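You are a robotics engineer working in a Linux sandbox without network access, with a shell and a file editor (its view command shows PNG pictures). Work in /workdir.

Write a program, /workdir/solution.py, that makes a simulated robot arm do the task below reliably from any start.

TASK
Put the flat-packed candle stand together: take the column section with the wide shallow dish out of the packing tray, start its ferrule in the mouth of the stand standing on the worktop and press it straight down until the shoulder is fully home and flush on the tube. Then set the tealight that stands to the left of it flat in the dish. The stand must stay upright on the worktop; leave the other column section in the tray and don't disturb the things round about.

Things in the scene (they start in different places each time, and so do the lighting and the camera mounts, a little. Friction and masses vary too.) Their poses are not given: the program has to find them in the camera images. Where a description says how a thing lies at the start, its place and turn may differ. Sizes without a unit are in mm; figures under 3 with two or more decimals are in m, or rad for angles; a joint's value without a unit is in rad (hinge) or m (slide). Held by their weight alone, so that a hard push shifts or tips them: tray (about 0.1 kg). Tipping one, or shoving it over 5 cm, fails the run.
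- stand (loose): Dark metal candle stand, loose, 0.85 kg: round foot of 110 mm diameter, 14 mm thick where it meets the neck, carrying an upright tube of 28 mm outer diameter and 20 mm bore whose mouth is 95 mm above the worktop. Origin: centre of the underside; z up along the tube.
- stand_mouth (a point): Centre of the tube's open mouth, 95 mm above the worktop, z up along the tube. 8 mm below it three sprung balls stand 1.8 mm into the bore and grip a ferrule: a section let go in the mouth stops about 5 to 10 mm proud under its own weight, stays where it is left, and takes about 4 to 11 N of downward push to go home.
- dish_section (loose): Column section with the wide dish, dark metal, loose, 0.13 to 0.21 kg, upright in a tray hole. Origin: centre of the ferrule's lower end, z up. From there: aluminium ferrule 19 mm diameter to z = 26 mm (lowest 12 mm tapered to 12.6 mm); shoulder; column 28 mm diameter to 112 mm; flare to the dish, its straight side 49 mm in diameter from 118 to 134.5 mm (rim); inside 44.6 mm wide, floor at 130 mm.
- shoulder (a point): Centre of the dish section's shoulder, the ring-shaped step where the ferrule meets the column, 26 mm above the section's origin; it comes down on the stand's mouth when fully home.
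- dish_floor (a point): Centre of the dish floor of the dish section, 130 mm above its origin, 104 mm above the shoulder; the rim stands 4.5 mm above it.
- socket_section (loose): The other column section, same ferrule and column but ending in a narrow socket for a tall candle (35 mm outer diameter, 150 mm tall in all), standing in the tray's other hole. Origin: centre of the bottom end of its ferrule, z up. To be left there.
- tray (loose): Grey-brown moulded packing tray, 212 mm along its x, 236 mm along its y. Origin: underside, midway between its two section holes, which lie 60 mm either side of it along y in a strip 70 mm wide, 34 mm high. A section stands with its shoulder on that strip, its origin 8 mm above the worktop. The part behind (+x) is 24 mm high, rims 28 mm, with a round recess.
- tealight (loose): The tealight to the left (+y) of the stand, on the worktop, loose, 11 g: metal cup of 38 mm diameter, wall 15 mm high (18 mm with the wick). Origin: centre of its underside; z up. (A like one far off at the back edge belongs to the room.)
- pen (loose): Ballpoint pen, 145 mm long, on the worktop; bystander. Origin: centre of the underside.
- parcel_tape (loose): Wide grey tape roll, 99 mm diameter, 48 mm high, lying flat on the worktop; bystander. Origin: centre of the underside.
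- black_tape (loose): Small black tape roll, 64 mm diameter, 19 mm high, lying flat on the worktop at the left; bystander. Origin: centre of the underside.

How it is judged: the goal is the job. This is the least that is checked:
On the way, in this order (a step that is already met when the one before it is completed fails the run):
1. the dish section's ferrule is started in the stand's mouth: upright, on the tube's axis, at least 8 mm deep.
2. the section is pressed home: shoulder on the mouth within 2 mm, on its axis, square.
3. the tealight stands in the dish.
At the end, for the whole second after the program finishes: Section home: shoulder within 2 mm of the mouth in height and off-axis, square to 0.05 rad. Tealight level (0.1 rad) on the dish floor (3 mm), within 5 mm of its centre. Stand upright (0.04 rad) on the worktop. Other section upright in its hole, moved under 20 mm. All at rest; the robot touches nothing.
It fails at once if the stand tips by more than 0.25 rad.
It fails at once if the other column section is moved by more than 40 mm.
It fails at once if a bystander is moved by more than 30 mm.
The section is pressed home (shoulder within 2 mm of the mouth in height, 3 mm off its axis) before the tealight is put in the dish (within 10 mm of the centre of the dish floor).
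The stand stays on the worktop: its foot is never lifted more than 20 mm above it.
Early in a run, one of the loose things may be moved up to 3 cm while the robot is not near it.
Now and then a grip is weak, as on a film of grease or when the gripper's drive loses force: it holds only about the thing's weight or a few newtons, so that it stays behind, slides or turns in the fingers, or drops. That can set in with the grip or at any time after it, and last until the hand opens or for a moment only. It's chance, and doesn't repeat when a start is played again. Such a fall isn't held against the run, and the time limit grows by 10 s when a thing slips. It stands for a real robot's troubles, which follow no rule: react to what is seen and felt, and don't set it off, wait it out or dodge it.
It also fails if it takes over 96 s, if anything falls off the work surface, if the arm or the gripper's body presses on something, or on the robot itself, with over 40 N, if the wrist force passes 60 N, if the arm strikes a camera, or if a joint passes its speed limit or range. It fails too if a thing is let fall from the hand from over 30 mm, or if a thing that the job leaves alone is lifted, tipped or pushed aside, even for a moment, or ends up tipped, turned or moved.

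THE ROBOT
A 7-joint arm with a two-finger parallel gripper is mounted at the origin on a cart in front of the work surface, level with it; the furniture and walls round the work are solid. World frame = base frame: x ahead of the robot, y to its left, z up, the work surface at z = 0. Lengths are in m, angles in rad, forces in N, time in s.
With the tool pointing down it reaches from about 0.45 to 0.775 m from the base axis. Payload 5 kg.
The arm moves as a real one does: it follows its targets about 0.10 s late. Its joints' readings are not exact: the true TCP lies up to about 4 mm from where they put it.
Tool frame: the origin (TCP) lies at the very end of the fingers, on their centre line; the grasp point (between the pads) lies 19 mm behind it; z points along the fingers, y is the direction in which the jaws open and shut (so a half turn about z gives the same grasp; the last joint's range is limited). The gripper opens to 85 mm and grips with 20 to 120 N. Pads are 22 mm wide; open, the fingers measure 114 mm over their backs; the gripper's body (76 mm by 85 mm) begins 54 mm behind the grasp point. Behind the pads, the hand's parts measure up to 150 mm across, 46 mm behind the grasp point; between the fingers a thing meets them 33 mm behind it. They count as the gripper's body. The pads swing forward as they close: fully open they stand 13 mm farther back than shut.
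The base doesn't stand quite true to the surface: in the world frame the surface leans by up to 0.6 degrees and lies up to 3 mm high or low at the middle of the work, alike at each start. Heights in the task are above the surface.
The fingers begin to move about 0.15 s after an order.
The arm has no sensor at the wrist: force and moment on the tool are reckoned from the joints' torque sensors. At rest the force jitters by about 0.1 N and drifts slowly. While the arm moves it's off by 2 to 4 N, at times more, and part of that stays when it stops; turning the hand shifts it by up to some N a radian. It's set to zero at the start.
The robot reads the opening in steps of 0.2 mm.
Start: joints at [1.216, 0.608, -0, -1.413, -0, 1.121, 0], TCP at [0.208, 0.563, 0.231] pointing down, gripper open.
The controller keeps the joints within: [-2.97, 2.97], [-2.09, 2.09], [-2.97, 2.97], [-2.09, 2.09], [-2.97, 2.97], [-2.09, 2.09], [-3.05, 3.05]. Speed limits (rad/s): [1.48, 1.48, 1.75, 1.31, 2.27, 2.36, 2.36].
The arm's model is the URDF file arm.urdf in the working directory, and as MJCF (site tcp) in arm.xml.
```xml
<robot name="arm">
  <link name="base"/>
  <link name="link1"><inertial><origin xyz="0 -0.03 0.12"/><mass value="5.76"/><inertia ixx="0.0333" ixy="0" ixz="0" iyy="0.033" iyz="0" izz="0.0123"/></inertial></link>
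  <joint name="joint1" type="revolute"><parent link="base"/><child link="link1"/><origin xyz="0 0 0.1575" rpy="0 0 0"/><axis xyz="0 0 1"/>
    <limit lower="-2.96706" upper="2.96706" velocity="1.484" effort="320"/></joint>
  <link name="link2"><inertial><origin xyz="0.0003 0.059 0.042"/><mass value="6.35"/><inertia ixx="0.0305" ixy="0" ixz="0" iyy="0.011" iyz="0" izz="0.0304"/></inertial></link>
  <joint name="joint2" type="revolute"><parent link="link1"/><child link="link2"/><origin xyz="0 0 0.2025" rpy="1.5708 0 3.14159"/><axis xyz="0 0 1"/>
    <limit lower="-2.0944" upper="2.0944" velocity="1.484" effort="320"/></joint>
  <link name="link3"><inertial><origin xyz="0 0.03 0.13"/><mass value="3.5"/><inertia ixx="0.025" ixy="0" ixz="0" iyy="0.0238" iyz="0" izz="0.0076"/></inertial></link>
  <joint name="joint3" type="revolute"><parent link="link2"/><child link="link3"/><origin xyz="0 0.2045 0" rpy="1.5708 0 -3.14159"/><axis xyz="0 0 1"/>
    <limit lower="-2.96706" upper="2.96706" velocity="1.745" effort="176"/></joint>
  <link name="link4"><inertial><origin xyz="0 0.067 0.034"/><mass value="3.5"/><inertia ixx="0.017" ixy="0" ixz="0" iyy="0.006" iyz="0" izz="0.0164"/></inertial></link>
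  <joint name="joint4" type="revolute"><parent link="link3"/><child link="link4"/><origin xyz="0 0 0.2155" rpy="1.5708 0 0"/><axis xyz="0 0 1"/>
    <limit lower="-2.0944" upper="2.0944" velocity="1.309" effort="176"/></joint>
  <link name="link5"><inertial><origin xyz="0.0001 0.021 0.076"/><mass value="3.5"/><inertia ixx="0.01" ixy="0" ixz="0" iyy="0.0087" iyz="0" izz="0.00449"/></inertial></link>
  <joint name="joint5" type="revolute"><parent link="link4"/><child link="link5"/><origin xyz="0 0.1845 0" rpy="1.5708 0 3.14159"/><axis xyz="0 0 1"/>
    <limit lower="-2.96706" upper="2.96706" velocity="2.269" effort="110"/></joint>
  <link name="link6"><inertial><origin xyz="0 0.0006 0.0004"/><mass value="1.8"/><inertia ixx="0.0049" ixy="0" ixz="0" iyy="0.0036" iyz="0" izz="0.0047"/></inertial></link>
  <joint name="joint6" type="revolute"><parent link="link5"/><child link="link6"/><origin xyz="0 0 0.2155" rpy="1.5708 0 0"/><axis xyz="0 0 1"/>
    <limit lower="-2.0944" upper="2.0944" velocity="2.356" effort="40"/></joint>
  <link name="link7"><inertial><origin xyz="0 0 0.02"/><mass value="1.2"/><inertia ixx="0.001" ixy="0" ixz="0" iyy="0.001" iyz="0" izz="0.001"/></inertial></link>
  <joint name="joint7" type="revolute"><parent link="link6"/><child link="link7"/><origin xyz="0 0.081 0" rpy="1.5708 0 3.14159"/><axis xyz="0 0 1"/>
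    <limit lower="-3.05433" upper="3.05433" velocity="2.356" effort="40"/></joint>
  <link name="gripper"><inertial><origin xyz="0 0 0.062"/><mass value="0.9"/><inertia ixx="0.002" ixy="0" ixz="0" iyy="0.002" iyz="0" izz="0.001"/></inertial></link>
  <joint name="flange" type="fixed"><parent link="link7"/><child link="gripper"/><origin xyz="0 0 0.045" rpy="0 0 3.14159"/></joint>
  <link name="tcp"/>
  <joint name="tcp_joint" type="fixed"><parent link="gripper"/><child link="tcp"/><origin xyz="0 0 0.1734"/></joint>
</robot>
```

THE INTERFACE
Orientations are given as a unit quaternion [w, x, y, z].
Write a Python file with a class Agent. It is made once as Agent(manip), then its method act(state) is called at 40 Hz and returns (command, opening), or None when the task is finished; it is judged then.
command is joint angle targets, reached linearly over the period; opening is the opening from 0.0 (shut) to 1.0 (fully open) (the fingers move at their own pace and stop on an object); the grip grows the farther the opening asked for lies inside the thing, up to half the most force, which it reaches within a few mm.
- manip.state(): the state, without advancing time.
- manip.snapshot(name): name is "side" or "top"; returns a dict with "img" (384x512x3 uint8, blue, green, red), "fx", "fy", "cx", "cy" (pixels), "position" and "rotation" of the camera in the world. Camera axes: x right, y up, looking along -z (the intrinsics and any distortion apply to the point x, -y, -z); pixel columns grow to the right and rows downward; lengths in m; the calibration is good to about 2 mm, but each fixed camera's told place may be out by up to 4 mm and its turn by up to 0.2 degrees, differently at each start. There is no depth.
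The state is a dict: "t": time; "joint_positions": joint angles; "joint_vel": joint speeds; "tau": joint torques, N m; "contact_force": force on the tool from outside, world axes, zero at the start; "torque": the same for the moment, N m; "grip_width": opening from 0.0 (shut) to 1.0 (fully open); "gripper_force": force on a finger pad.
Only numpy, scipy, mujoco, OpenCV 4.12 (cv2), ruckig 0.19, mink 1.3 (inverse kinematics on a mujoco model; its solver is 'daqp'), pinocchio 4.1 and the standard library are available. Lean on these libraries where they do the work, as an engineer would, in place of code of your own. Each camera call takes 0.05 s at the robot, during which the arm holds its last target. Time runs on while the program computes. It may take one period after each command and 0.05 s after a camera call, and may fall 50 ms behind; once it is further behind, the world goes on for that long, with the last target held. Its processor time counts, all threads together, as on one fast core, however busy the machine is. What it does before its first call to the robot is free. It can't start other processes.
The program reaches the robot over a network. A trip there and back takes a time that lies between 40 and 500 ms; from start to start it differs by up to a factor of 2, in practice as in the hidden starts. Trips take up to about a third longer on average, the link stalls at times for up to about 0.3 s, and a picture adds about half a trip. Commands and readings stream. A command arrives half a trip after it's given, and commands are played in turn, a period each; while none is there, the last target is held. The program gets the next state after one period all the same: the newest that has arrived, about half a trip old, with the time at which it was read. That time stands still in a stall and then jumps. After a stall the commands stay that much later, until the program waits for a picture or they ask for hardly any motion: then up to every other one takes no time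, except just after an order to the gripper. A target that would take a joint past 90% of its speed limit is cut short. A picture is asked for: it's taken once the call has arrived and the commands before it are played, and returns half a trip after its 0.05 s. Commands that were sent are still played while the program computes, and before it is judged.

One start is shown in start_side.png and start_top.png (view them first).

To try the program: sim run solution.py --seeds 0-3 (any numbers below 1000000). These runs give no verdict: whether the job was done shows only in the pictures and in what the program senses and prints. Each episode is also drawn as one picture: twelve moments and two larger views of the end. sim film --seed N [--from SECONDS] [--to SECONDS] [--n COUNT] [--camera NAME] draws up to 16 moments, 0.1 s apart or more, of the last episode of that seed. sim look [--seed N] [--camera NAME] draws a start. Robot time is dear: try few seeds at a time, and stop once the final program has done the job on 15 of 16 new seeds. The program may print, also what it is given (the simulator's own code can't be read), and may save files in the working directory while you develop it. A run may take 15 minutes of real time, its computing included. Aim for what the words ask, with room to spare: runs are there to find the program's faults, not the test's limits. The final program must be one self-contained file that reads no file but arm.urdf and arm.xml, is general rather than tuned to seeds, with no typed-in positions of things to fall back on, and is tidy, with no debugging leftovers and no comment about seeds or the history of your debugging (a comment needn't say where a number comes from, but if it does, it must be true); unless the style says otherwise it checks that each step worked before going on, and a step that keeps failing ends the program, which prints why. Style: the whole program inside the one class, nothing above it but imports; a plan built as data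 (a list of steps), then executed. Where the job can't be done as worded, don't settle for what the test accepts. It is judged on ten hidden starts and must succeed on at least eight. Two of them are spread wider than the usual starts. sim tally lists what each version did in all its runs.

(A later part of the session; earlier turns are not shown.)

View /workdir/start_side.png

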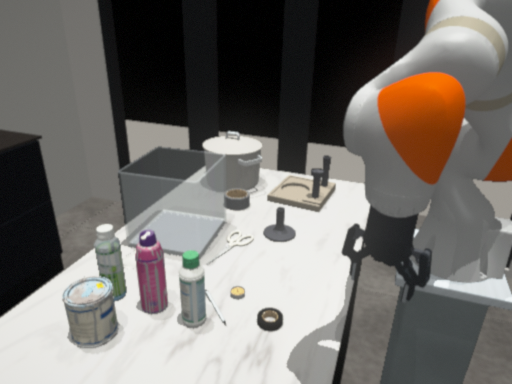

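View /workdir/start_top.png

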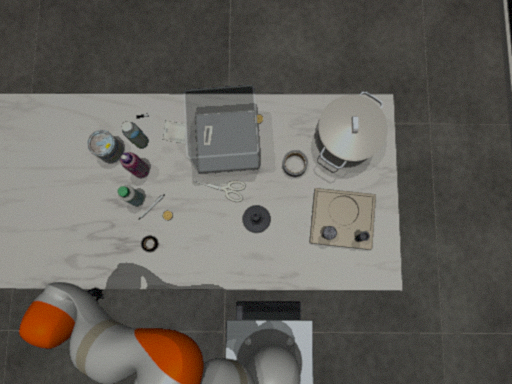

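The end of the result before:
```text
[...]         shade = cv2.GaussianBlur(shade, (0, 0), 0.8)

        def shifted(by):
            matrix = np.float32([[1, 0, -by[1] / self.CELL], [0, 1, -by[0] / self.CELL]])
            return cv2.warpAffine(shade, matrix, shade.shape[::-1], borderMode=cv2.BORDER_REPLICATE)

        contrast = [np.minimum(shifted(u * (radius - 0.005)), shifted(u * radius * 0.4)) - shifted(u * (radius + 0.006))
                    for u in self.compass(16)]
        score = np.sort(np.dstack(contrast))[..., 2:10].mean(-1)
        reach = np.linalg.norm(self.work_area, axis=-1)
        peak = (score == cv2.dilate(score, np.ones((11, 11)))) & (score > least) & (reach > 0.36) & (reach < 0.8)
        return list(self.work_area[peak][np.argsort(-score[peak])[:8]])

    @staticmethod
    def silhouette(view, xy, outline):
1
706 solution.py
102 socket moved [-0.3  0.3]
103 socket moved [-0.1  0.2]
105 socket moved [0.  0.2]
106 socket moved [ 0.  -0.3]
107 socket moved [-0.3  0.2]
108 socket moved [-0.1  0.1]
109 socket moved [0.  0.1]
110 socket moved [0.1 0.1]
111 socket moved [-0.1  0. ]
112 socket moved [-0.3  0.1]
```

```bash
cd /workdir && cat dev/strip.py && awk 'length>120{print FILENAME": "FNR": "$0}' solution.py dev/marked.py; cat solution.py
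```

```bash
cd /workdir && sim tally | tail -40; ls
```

```text
s=open('/workdir/dev/marked.py').read().replace('''    def mark(self, *a):
        pass

''','')
open('/workdir/solution.py','w').write(''.join(l for l in s.splitlines(True) if 'self.mark(' not in l))
solution.py: 295:             self.require(np.linalg.norm(self.tealight - self.stand) > 0.08, "it lies too close to the column for the hand")
dev/marked.py: 311:             self.require(np.linalg.norm(self.tealight - self.stand) > 0.08, "it lies too close to the column for the hand")
dev/marked.py: 683:         self.mark(" gauge", side * (opening - width) / 2 * jaw[:2], pad @ (moment - moment[max(first - 8, 0):first].mean()) / np.linalg.norm(pad) / 0.007)
import cv2
import mink
import mujoco
import numpy as np
from ruckig import InputParameter, Ruckig, Trajectory
from scipy.optimize import least_squares
from scipy.spatial.transform import Rotation


class Agent:
    """Assembles the candle stand and sets the tealight in its dish.

    The cameras alone are too coarse for the fit, so the hand first centres the stand's tube
    between its fingers and touches its mouth. That ties both cameras to the arm's own
    coordinates, in which everything after is done. Lengths are in m, forces in N.
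    """

    class Failed(Exception):
        """A step did not work; the message says why."""

    class Lost(Failed):
        """The thing being worked on is not where the step needs it."""

    PERIOD = 0.025
    STROKE = 0.085
    JOINT_SPEED = 0.75 * np.array([1.48, 1.48, 1.75, 1.31, 2.27, 2.36, 2.36])
    JOINT_ACCEL = np.array([2.5, 2.5, 3.0, 3.0, 5.0, 5.0, 8.0])

    TUBE_WIDTH, DISH_WIDTH, TEALIGHT_WIDTH = 0.028, 0.049, 0.038
    MOUTH_HEIGHT = 0.095      # above the worktop
    FERRULE = 0.026           # from the section's lower end to its shoulder
    FLOOR_HEIGHT = 0.104      # of the dish floor above the shoulder
    DISH_MIDDLE = 0.126       # of the dish's straight side above the section's lower end
    HOLE_SPACING = 0.120      # between the two sections in the tray
    TRAY_LIFT = 0.008         # of a section's lower end above the worktop, in the tray
    SECTION_GRIP = 0.104      # of the TCP above the held section's lower end
    SLIDE_ROOM = 0.035        # kept under the carried section, which may have slid down in the grip
    TEALIGHT_GRIP = 0.006     # of the TCP above the held tealight's underside
    FIRST_TOUCH = 0.0012      # by which the opening exceeds a thing's width as the pads first feel it
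    FAINTEST_TOUCH = 0.005    # force on a pad that counts as contact
    PRESS_FORCE = 16.0        # well over what the sprung balls hold

    # Outline as (height above the worktop, radius), and the blue, green, red weights that show it up.
    STAND = ([(0.0, 0.055), (0.004, 0.055)], (0, -0.5, -0.5))
    DISH = ([(0.034, 0.014), (0.120, 0.014), (0.126, 0.0245), (0.1425, 0.0245)], (1, 0, -1.3))
    SOCKET = ([(0.034, 0.014), (0.120, 0.014), (0.126, 0.0175), (0.158, 0.0175)], (1, 0, -1.3))
    WAX = ([(0.014, 0.018), (0.015, 0.018)], (-1, 0.5, 0.5))
    CELL = 0.003              # of the map of the work area that is searched

    def __init__(self, manip):
        cv2.setNumThreads(1)
        self.manip = manip
        model = mujoco.MjModel.from_xml_path("arm.xml")
        model.jnt_range[:] *= 0.993
        self.arm = mink.Configuration(model)
        self.tool_task = mink.FrameTask("tcp", "site", position_cost=1.0, orientation_cost=0.02)
        self.elbow_task = mink.PostureTask(model, cost=[0, 0, 0.01, 0, 0, 0, 0])
        self.elbow_task.set_target(np.zeros(7))
        self.limits = [mink.ConfigurationLimit(model)]
        self.work_area = self.lattice(np.arange(0.22, 0.9, self.CELL), np.arange(-0.65, 0.65, self.CELL))

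        # A step that fails is followed by its "retry" step (itself, if none is named), and one
        # that has lost its thing by its "lost" step, until it has used up its tries.
        self.plan = [
            dict(name="find the stand", do=self.find_stand, tries=3),
            dict(name="centre the tube", do=self.centre_tube, tries=3, retry="find the stand"),
            dict(name="feel the mouth", do=self.feel_mouth, tries=2, retry="find the stand"),
            dict(name="align the top camera", do=self.align_top_camera, tries=3),
            dict(name="find the section", do=self.find_section, tries=2, lost="press the section home"),
            dict(name="take the section", do=self.take_section, tries=4, retry="find the section"),
            dict(name="line up the ferrule", do=self.line_up, tries=3, lost="find the section"),
            dict(name="start the ferrule", do=self.start_ferrule, tries=6),
            dict(name="press the section home", do=self.press_home, tries=4, lost="find the section"),
            dict(name="find the tealight", do=self.find_tealight, tries=3),
            dict(name="take the tealight", do=self.take_tealight, tries=4, retry="find the tealight"),
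            dict(name="set the tealight in the dish", do=self.set_tealight, tries=4, retry="find the tealight"),
            dict(name="confirm the result", do=self.confirm, tries=4, retry="find the tealight"),
        ]
        self.running = self.execute()

        self.camera_shift = {"top": np.zeros(3), "side": np.zeros(3)}
        self.level = 0.0              # height of the worktop at the stand
        self.clear_height = 0.18      # TCP height that passes over everything in the work area
        self.proud = True             # whether the section may still stand proud of the mouth
        self.dish_lean = np.zeros(2)  # of the seated dish from the stand's foot, once it has been gauged
        self.misses = 0               # times the ferrule has landed on the rim
        self.give = 0.0               # how far the last descent went on against resistance
        self.gap = self.STROKE
        self.state = manip.state()
        self.home = np.array(self.state["joint_positions"])
        self.q = self.home.copy()
        self.aim = self.pose(self.q)[1]

    def act(self, state):
        self.state = state
        try:
            next(self.running)
        except StopIteration:
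            return None
        return self.q.copy(), self.gap / self.STROKE

    def execute(self):
        names = [step["name"] for step in self.plan]
        failures = dict.fromkeys(names, 0)
        index = 0
        while index < len(self.plan):
            step = self.plan[index]
            name = step["name"]
            try:
                yield from step["do"]()
                index += 1
            except self.Failed as why:
                failures[name] += 1
                if failures[name] == step["tries"]:
                    print(f"Giving up: could not {name}: {why}.")
                    return
                following = step.get("retry", name)
                if isinstance(why, self.Lost):
                    following = step.get("lost", following)
                print(f"Could not {name}: {why}. Next: {following}.")
                index = names.index(following)

    def require(self, condition, why):
        if not condition:
            raise self.Failed(why)

    def require_held(self):
        if not self.holding():
            raise self.Lost("it slid out of the fingers")

    # ---- The steps

    def find_stand(self):
        top = yield from self.survey()
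        self.from_top = self.locate_stand(top)
        self.from_side = self.track_stand(self.picture("side"), self.from_top)
        # The side camera looks along y, so it has less to say about y than about x.
        self.stand = self.from_top + (self.from_side - self.from_top) * [0.5, 0.25]
        self.yaw = self.freest_yaw(top, self.from_top, 0.055)

    def centre_tube(self):
        """Two pinches at right angles slide the stand onto the hand's axis.

        It springs back a little after each, and the hand follows it by that much.
        """
        self.gap = self.STROKE
        hover = self.MOUTH_HEIGHT + 0.012 - self.setback(self.gap)
        yield from self.travel(self.above(self.stand, hover + 0.035), self.down(self.yaw + np.pi / 4))
        yield from self.line(self.above(self.stand, hover))
        seen = self.track_stand(self.picture("side"), self.from_side)
        moved, self.from_side = seen - self.from_side, seen
        if np.linalg.norm(moved) > 0.005:
            self.stand, self.from_top = self.stand + moved, self.from_top + moved
            yield from self.line(self.above(self.stand, hover))
        for turn in (np.pi / 4, -np.pi / 4):
            yield from self.line(self.above(self.stand, 0.06), self.down(self.yaw + turn))
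            self.gap = 0.056
            yield from self.close(self.TUBE_WIDTH - 0.003)
            width = self.width()
            yield from self.fingers(0.038)
            self.require(abs(width - self.TUBE_WIDTH) < 0.002, "the fingers did not close on the tube")
            self.stand = self.stand + (yield from self.gauge(self.TUBE_WIDTH))
            self.gap = 0.056
            yield from self.pause(0.2)

    def feel_mouth(self):
        """Finds the mouth's height, and corrects both cameras by where the stand now is."""
        yield from self.line(self.above(self.stand, self.MOUTH_HEIGHT + 0.008))
        seen = self.track_stand(self.picture("side"), self.from_side)
        top_shift = self.stand - (self.from_top + seen - self.from_side)
        self.require(np.linalg.norm(top_shift) < 0.018, "the stand is not seen where it was felt")
        yield from self.shut("the tube")
        mouth = yield from self.feel_down(self.level + self.MOUTH_HEIGHT - 0.012, pads_free=True)
        self.require(mouth is not None, "the fingertips met nothing")
        self.mouth, self.level = mouth, mouth - self.MOUTH_HEIGHT
        self.camera_shift["side"][:2] += self.stand - seen
        self.camera_shift["top"][:2] += top_shift

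    def align_top_camera(self):
        """Trims the correction by a direct look at the stand, unless that has been moved since."""
        top = yield from self.survey()
        error = self.locate_stand(top) - self.stand
        if np.linalg.norm(error) < 0.005:
            self.camera_shift["top"][:2] -= error

    def find_section(self):
        """Tells the two sections apart by fitting both silhouettes, a hole's spacing apart."""
        top = yield from self.survey()
        self.stand = self.locate_stand(top)
        spots = self.round_spots(top, 0.02, 0.14, (2, -1, -2), 0.15)
        spots = [a for a in spots if any(0.08 < np.linalg.norm(a - b) < 0.16 for b in spots)]
        dishes = [self.match(top, xy, self.DISH) for xy in spots]
        sockets = [self.match(top, xy, self.SOCKET) for xy in spots]
        pairs = [(a[0] + b[0], a[1], b[1]) for a in dishes for b in sockets
                 if min(a[0], b[0]) > 0.7 and abs(np.linalg.norm(a[1] - b[1]) - self.HOLE_SPACING) < 0.015]
        if not pairs:
            raise self.Lost("it is not standing in the tray")
        _, dish, self.socket = max(pairs, key=lambda pair: pair[0])
        self.dish = self.refine(top, dish, self.DISH)

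    def take_section(self):
        """The section rocks in its hole and would be gripped askew, so its place is gauged first."""
        self.yaw = self.side_yaw(self.stand)
        self.dish = yield from self.gauge_dish(self.dish, self.TRAY_LIFT + self.SECTION_GRIP)
        yield from self.close(self.DISH_WIDTH - 0.008)
        if not self.holding() or abs(self.width() - self.DISH_WIDTH) > 0.004:
            yield from self.fingers(0.07)
            raise self.Failed("the fingers did not close on the dish")
        self.keep_attitude()
        self.attitude = self.aim
        # From the TCP to the ferrule's tip, by way of the dish between the pads.
        self.tip = self.aim.apply([0, 0, self.SECTION_GRIP - self.DISH_MIDDLE]) - [0, 0, self.DISH_MIDDLE]

        way = self.stand - self.dish
        nearest = self.dish + way * np.clip((self.socket - self.dish) @ way / (way @ way), 0, 1)
        obstacle = self.SOCKET[0][-1][0] if np.linalg.norm(self.socket - nearest) < 0.075 else self.MOUTH_HEIGHT
        height = obstacle + self.SECTION_GRIP + self.SLIDE_ROOM
        yield from self.line(self.above(self.dish, height))
        self.require_held()
        yield from self.line(self.above(self.stand, height), speed=0.3)

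    def line_up(self):
        """Looks from the side whether the section has slid or turned in the grip, and makes up for it.

        A correction stands only if the next look bears it out; if not, what was fitted was
        something behind the section.
        """
        tip, attitude, error = self.tip, self.aim, np.inf
        self.tip_known = False
        for _ in range(4):
            target = np.r_[self.stand, self.mouth + self.SLIDE_ROOM]
            yield from self.line(target - tip, attitude)
            side = self.picture("side")
            self.require_held()
            score, shift, lean = self.fit_column(side, target - [0, 0, self.level])
            if score < 0.8 or np.linalg.norm(shift) > 0.7 * error:
                break
            if np.linalg.norm(shift[:2]) < 0.0035 and abs(shift[2]) < 0.007:
                self.tip, self.attitude, self.tip_known = tip, attitude, True
                break
            righting = Rotation.from_rotvec(-lean * (np.linalg.norm(lean) > 0.04))
            tip, attitude, error = righting.apply(tip + shift), righting * attitude, np.linalg.norm(shift)
        seen = self.track_stand(side, self.stand)
        if np.linalg.norm(seen - self.stand) > 0.006:
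            self.stand = seen

    def start_ferrule(self):
        """Lowers the ferrule into the mouth as far as it goes, trying round about after a miss."""
        aside = 0.0035 * np.array([(0, 0), (0, 1), (0, -1), (1, 0), (-1, 0)][self.misses % 5])
        room = 0.01 if self.tip_known else self.SLIDE_ROOM
        yield from self.line(np.r_[self.stand + aside, self.mouth + room] - self.tip, self.attitude)
        entry = self.mouth - self.tip[2]
        clear = [(entry - 0.019, entry - 0.004)] + [(entry + 0.002, np.inf)] * self.tip_known
        lowest = min(entry, self.mouth + self.SECTION_GRIP) - self.FERRULE - 0.006
        stop = yield from self.feel_down(lowest, self.PRESS_FORCE, clear)
        # The rim stops it dead, whereas the shoulder comes home only after the sprung balls have given.
        if stop is not None and stop > entry - 0.012 and self.give < 0.004:
            self.misses += 1
            self.tip[2], self.tip_known = self.mouth - stop, True
            yield from self.line(self.pose(self.q)[0] + [0, 0, 0.008])
            raise self.Failed("it landed on the rim")
        self.proud = stop is None or abs(stop - entry + self.FERRULE) > 0.003
        yield from self.fingers(0.064)

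    def press_home(self):
        """Presses on the dish floor with shut fingertips, which also measures how far it is in."""
        floor = self.mouth + self.FLOOR_HEIGHT
        self.clear_height = 0.245
        if self.proud:
            # Part way in, the section may lean, and then wouldn't come down flush.
< truncated lines 279-421 >
...)
        outside = (np.linalg.norm(grid[margin:-margin, margin:-margin, None] - centres, axis=-1) - radii).min(-1)
        template = np.clip(0.5 - outside / 0.006, 0, 1).astype(np.float32)
        score = cv2.matchTemplate(shade, template, cv2.TM_CCOEFF_NORMED, mask=np.float32(outside < 0.012))
        score = np.nan_to_num(score, posinf=0)
        return score.max(), xy + (np.array(np.unravel_index(score.argmax(), score.shape)) - margin) * cell

    def refine(self, view, xy, shape):
        """Fits a shape's silhouette to the edges round it, to a fraction of a pixel."""
        outline, colour = shape
        across = np.linspace(-0.006, 0.006, 13)
        for _ in range(3):
            centres, radii = self.silhouette(view, xy, outline)
            normals = np.tile(self.compass(48), (len(radii), 1))
            points = np.repeat(centres, 48, 0) + np.repeat(radii, 48)[:, None] * normals
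            outermost = (np.linalg.norm(points[:, None] - centres, axis=-1) - radii).min(1) > -1e-6
            points, normals = points[outermost], normals[outermost]
            rays = points[:, None] + normals[:, None] * across[:, None]
            shade = self.plan_view(view, rays, outline[-1][0]) @ np.float32(colour)
            inner, outer = shade[:, :2].mean(1), shade[:, -2:].mean(1)
            contrast = np.maximum(inner - outer, 1e-3)
            edge = (np.clip((shade - outer[:, None]) / contrast[:, None], 0, 1).mean(1) - 0.5) * 0.013
            weight = np.minimum(contrast / np.percentile(contrast, 70), 1)
            design = np.c_[normals, np.ones(len(normals))]
            fit = least_squares(lambda p: weight * (design @ p - edge), np.zeros(3), loss="cauchy", f_scale=0.0006)
            xy = xy + fit.x[:2]
        return xy

    def locate_stand(self, top):
        spots = self.round_spots(top, 0.055, 0.002, self.STAND[1], 0.2)
        self.require(spots, "the stand is not to be seen")
        return self.refine(top, spots[0], self.STAND)

    def track_stand(self, view, near):
        return self.refine(view, self.match(view, near, self.STAND, 0.045)[1], self.STAND)

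    def wax_on_dish(self, top):
        """Where the tealight is seen on top of the assembled stand, or None."""
        outline, colour = self.WAX
        wax = [(z + self.MOUTH_HEIGHT + self.FLOOR_HEIGHT, radius) for z, radius in outline], colour
        score, xy = self.match(top, self.stand, wax)
        return self.refine(top, xy, wax) if score > 0.8 else None

    def side_yaw(self, xy):
        """The hand's yaw that lines its jaws up with the side camera's line of sight."""
        toward = self.side_eye[:2] - xy
        return np.arctan2(-toward[0], toward[1])

    def fit_column(self, side, tip):
        """Fits the lower end of the held column, whose tip should be at `tip`, in the side picture.

        Returns the fit's correlation, the tip's shift from there, and the section's lean as a
        rotation vector, both as far as they show across the line of sight.
        """
        toward = side["position"] - tip
        sag = 0.012 * toward[2] / np.linalg.norm(toward[:2])   # the shoulder's near edge shows lower
        toward = np.r_[toward[:2], 0] / np.linalg.norm(toward[:2])
        across = np.cross([0, 0, 1], toward)
        pivot = tip + [0, 0, self.DISH_MIDDLE]
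        cell, play, slide = 0.001, 0.002, (-0.028, 0.012)

        def within(distance):
            return np.clip(0.5 + distance / 0.005, 0, 1)

        up, out = np.moveaxis(self.lattice(np.arange(-0.028, 0.034, cell), np.arange(-0.021, 0.0211, cell)), -1, 0)
        column = within(up) * within(0.014 - abs(out))
        taper = np.interp(up, [-0.026, -0.014], [0.0063, 0.0095])
        ferrule = within(up + self.FERRULE - sag / 2) * within(taper - abs(out))
        # Depending on the light, the aluminium shows anything from bright to nearly as dark as the column.
        templates = [np.float32(np.maximum(column, shade * ferrule)) for shade in (0.1, 0.4, 0.7)]
        shoulder = self.FERRULE - self.DISH_MIDDLE - sag
        window = self.lattice(np.arange(up.min() + slide[0], up.max() + slide[1], cell) + shoulder,
                              np.arange(out.min() - play, out.max() + play + cell / 2, cell))
        fits = []
        for angle in np.linspace(-0.3, 0.3, 61):
            axes = Rotation.from_rotvec(angle * toward).apply([[0, 0, 1], across])
            darkness = -np.log(self.colours(side, pivot + window @ axes)[..., 2] + 10)
            darkness -= 0.8 * darkness[:, np.r_[-3:3]].mean(1, keepdims=True)   # tones down edges behind it
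            score = np.max([cv2.matchTemplate(darkness, t, cv2.TM_CCOEFF_NORMED) for t in templates], axis=0)
            row, place = np.unravel_index(score.argmax(), score.shape)
            seen = pivot + np.array([slide[0] + row * cell - self.DISH_MIDDLE, place * cell - play]) @ axes
            fits.append((score.max(), seen - tip, angle * toward))
        return max(fits, key=lambda fit: fit[0])

    def freest_yaw(self, top, xy, own_radius):
        """The middle of the quarter turn of the hand at xy that keeps clearest of things round about."""
        ticks = np.arange(-0.12, 0.12, 0.004)
        around = self.lattice(ticks, ticks)
        shade = np.log(self.plan_view(top, xy + around, 0.015) + 10)
        shade -= np.percentile(shade, 70, axis=(0, 1))
        clutter = np.clip(np.abs(shade.mean(-1)) + 3 * np.ptp(shade, axis=-1) - 0.18, 0, 1)
        clutter[np.linalg.norm(around, axis=-1) < own_radius + 0.012] = 0

        def cost(yaw):
            jaw = np.array([np.sin(yaw), -np.cos(yaw)])
            knuckles = np.clip(around @ jaw, -0.06, 0.06)[..., None] * jaw
            return (clutter * np.exp(-(np.linalg.norm(around - knuckles, axis=-1) / 0.03) ** 2)).sum()

        bearing = np.arctan2(xy[1], xy[0])
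        turns = np.linspace(-np.pi / 4, np.pi / 4, 5)
        return bearing + min(np.linspace(-np.pi / 2, np.pi / 2, 13),
                             key=lambda turn: np.mean([cost(bearing + turn + t) for t in turns]) + 0.5 * abs(turn))

    # ---- Moving and feeling

    def above(self, xy, height):
        return np.r_[xy, self.level + height]

    @staticmethod
    def down(yaw):
        return Rotation.from_euler("xz", [np.pi, yaw])

    @staticmethod
    def setback(gap):
        """How far the fingertips stand behind the TCP at an opening: they swing on an arc."""
        return 0.0572 - np.sqrt(0.0575 ** 2 - (gap / 2 - 0.0055) ** 2)

    def width(self):
        return self.state["grip_width"] * self.STROKE

    def holding(self):
        return self.state["gripper_force"] > self.FAINTEST_TOUCH

    def pose(self, q):
        self.arm.update(q)
        frame = self.arm.get_transform_frame_to_world("tcp", "site")
        return frame.translation().copy(), Rotation.from_matrix(frame.rotation().as_matrix())

    def solve(self, position, rotation, start, rounds=2):
        self.arm.update(start)
        facing = mink.SO3.from_matrix(rotation.as_matrix())
        self.tool_task.set_target(mink.SE3.from_rotation_and_translation(facing, position))
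        tasks = [self.tool_task, self.elbow_task]
        for _ in range(rounds):
            step = mink.solve_ik(self.arm, tasks, 1.0, "daqp", damping=1e-8, limits=self.limits)
            self.arm.integrate_inplace(step / max(1.0, np.abs(step).max() / 0.3), 1.0)
        return self.arm.q.copy()

    def ramp(self, speed, accel):
        """Jerk-limited progress from 0 to 1, one value a period."""
        wish, path = InputParameter(1), Trajectory(1)
        wish.current_position, wish.target_position = [0.0], [1.0]
        wish.max_velocity, wish.max_acceleration, wish.max_jerk = [speed], [accel], [10 * accel]
        Ruckig(1).calculate(wish, path)
        times = np.arange(self.PERIOD, path.duration + self.PERIOD, self.PERIOD)
        return [path.at_time(min(t, path.duration))[0][0] for t in times]

    def swing(self, goal):
        start = self.q
        span = np.abs(goal - start) + 1e-3
        for share in self.ramp((self.JOINT_SPEED / span).min(), (self.JOINT_ACCEL / span).min()):
            self.q = start + share * (goal - start)
            yield

    def travel(self, position, rotation):
        """Moves to a pose along a straight line in joint space."""
        self.aim = rotation
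        guess = np.r_[np.arctan2(position[1], position[0]), self.home[1:]]
        yield from self.swing(self.solve(position, rotation, guess, 25))

    def line(self, position, rotation=None, speed=0.2, accel=1.0):
        """Moves the TCP along a straight line, turning the hand meanwhile if a rotation is given."""
        start, facing = self.pose(self.q)[0], self.aim
        self.aim = facing if rotation is None else rotation
        turn = (self.aim * facing.inv()).as_rotvec()
        length = np.linalg.norm(position - start) + 1e-4
        angle = np.linalg.norm(turn) + 1e-3
        for share in self.ramp(min(speed / length, 1.7 / angle), min(accel / length, 8 / angle)):
            self.q = self.solve(start + share * (position - start), Rotation.from_rotvec(share * turn) * facing, self.q)
            yield

    def keep_attitude(self):
        """Close to its base the arm can't point the hand quite down; a thing gripped so stays
        upright only if the hand keeps that lean."""
        self.aim = self.pose(self.q)[1]

    def pause(self, seconds):
        """Holds the targets, and returns the states read meanwhile."""
        states = []
        for _ in range(round(seconds / self.PERIOD)):
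            yield
            states.append(self.state)
        return states

    def settle(self):
        """Waits until the readings have caught up with the target."""
        for _ in range(60):
            if np.abs(self.state["joint_positions"] - self.q).max() < 0.0015:
                return
            yield

    def fingers(self, gap):
        """Orders an opening and waits until it is reached or the fingers rest on something.

        Returns the states read meanwhile.
        """
        opening, self.gap = gap > self.width(), gap
        states = []
        for waited in np.arange(0, 2, self.PERIOD):
            yield
            states.append(self.state)
            earlier = [s["grip_width"] for s in states if s["t"] < self.state["t"] - 0.1]
            still = earlier and abs(earlier[-1] - self.state["grip_width"]) < 0.004
            gripping = still and self.state["gripper_force"] > (10 if waited < 1 else 0)
            reached = self.width() > gap - 0.004 if opening else self.width() < gap + 0.0003
            if reached or (gripping and not opening):
                break
        return states

    def shut(self, beneath):
        """Shuts the fingers just above a thing, and lets go again if they catch it."""
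        yield from self.fingers(0.0)
        if self.holding():
            yield from self.fingers(0.064)
            raise self.Failed(f"the fingers caught {beneath}")

    def close(self, gap, speed=0.075):
        """Closes gently, after giving the arm time to arrive, and returns the states read meanwhile."""
        states = yield from self.pause(0.125)
        for self.gap in np.arange(self.gap, gap, -speed * self.PERIOD):
            yield
            states.append(self.state)
        return states + (yield from self.fingers(gap))

    def pinch_twice(self, position, wide, first, second):
        """Centres a light round thing by closing on it twice, a quarter turn apart, and stays closed."""
        yield from self.line(position, self.down(self.yaw + np.pi / 4))
        yield from self.close(first)
        yield from self.fingers(wide)
        yield from self.line(position, self.down(self.yaw - np.pi / 4))
        yield from self.close(second)

    def gauge(self, diameter):
        """How far a round thing between the fingers stands off the hand's axis, along the jaws.

        The fingers close to just short of it: the opening at the first touch tells how far,
        and the moment on the wrist tells to which side.
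        """
        width = diameter + self.FIRST_TOUCH
        states = yield from self.close(width + 0.0008, speed=0.033)
        states += yield from self.pause(0.125)
        pad = np.array([s["gripper_force"] for s in states])
        first = np.argmax(pad > self.FAINTEST_TOUCH)
        if first == 0:
            return np.zeros(2)
        jaw = self.aim.apply([0, 1, 0])
        moment = np.array([s["torque"] @ np.cross(jaw, [0, 0, 1]) for s in states])
        side = np.sign(pad @ (moment - moment[max(first - 8, 0):first].mean()))
        opening = (states[first - 1]["grip_width"] + states[first]["grip_width"]) / 2 * self.STROKE
        return side * (opening - width) / 2 * jaw[:2]

    def gauge_dish(self, xy, height):
        """Gauges the dish near xy in two directions, ends centred on it, and returns its place."""
        self.gap = 0.075
        yield from self.travel(self.above(xy, self.clear_height), self.down(self.yaw - np.pi / 2))
        for turn in (-np.pi / 2, 0):
            yield from self.line(self.above(xy, height), self.down(self.yaw + turn))
            self.gap = 0.068
            xy = xy + (yield from self.gauge(self.DISH_WIDTH))
            if turn:
                self.gap = 0.068
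                yield from self.pause(0.15)
        yield from self.line(self.above(xy, height))
        return xy

    def feel_down(self, lowest, force=8.0, clear=(), pads_free=False):
        """Lowers the hand until it is resisted with `force` or, with `pads_free`, a pad touches.

        Returns the TCP's height then, or None if it got to `lowest`. However late the readings
        come, the target never leads them by more than a hard stop can take; the arm is softer,
        and the lead longer, the farther it reaches. Between the pairs of heights in `clear` no
        hard stop is expected, and the hand goes faster for as long as it feels nothing.
        """
        yield from self.settle()
        rest = self.state["contact_force"][2]
        goal = self.pose(self.q)[0]
        lead = 0.0024 * np.linalg.norm(goal[:2])
        unloaded = goal[2]
        while True:
            height = self.pose(self.state["joint_positions"])[0][2]
            load = self.state["contact_force"][2] - rest
            unloaded = height if load < 3.0 else unloaded
            self.give = unloaded - height
            stopped = load > force or (pads_free and self.holding())
            if stopped or height < lowest:
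                self.q = self.solve(np.r_[goal[:2], height + 0.0003], self.aim, self.q)
                return height if stopped else None
            allowed = height - lead
            for low, high in clear:
                if low < height < high and load < 4.0:
                    allowed = max(height - 0.006, low - lead)
            goal[2] = max(min(goal[2], allowed), goal[2] - 0.02 * self.PERIOD)
            self.q = self.solve(goal, self.aim, self.q)
            yield
```

```text
versions 1-2: 8 runs
version 3, dev/logged.py: 1 runs, on seeds 0; peak wrist force 61 N, highest fall 0 mm, largest shift of a thing to be left alone 0 mm
version 4, dev/logged.py: 1 runs, on seeds 2; peak wrist force 48 N, highest fall 0 mm, largest shift of a thing to be left alone 0 mm
version 5, dev/logged.py: 4 runs, on seeds 0,9,11,20; peak wrist force 33 N, highest fall 50 mm, largest shift of a thing to be left alone 0 mm
version 6, dev/logged.py: 4 runs, on seeds 11,100-102; peak wrist force 75 N, highest fall 0 mm, largest shift of a thing to be left alone 0 mm
version 7, dev/logged.py: 8 runs, on seeds 102-109; peak wrist force 35 N, highest fall 91 mm, largest shift of a thing to be left alone 0 mm
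version 8, dev/logged_B.py: 1 runs, on seeds 105; peak wrist force 61 N, highest fall 0 mm, largest shift of a thing to be left alone 0 mm
version 9, dev/logged_C.py: 1 runs, on seeds 107; peak wrist force 32 N, highest fall 19 mm, largest shift of a thing to be left alone 0 mm
version 10, dev/logged_A.py: 1 runs, on seeds 104; peak wrist force 31 N, highest fall 0 mm, largest shift of a thing to be left alone 0 mm
version 11, dev/logged.py: 2 runs, on seeds 110-111; peak wrist force 32 N, highest fall 0 mm, largest shift of a thing to be left alone 0 mm
version 12, dev/logged_C.py: 1 runs, on seeds 107; peak wrist force 33 N, highest fall 17 mm, largest shift of a thing to be left alone 0 mm
version 13, dev/logged_B.py: 1 runs, on seeds 105; peak wrist force 29 N, highest fall 181 mm, largest shift of a thing to be left alone 0 mm
version 14, dev/logged.py: 4 runs, on seeds 109-112; peak wrist force 31 N, highest fall 0 mm, largest shift of a thing to be left alone 0 mm
The program as it stands hasn't run.
arm.urdf
arm.xml
dev
pics
solution.py
start_side.png
start_top.png
```

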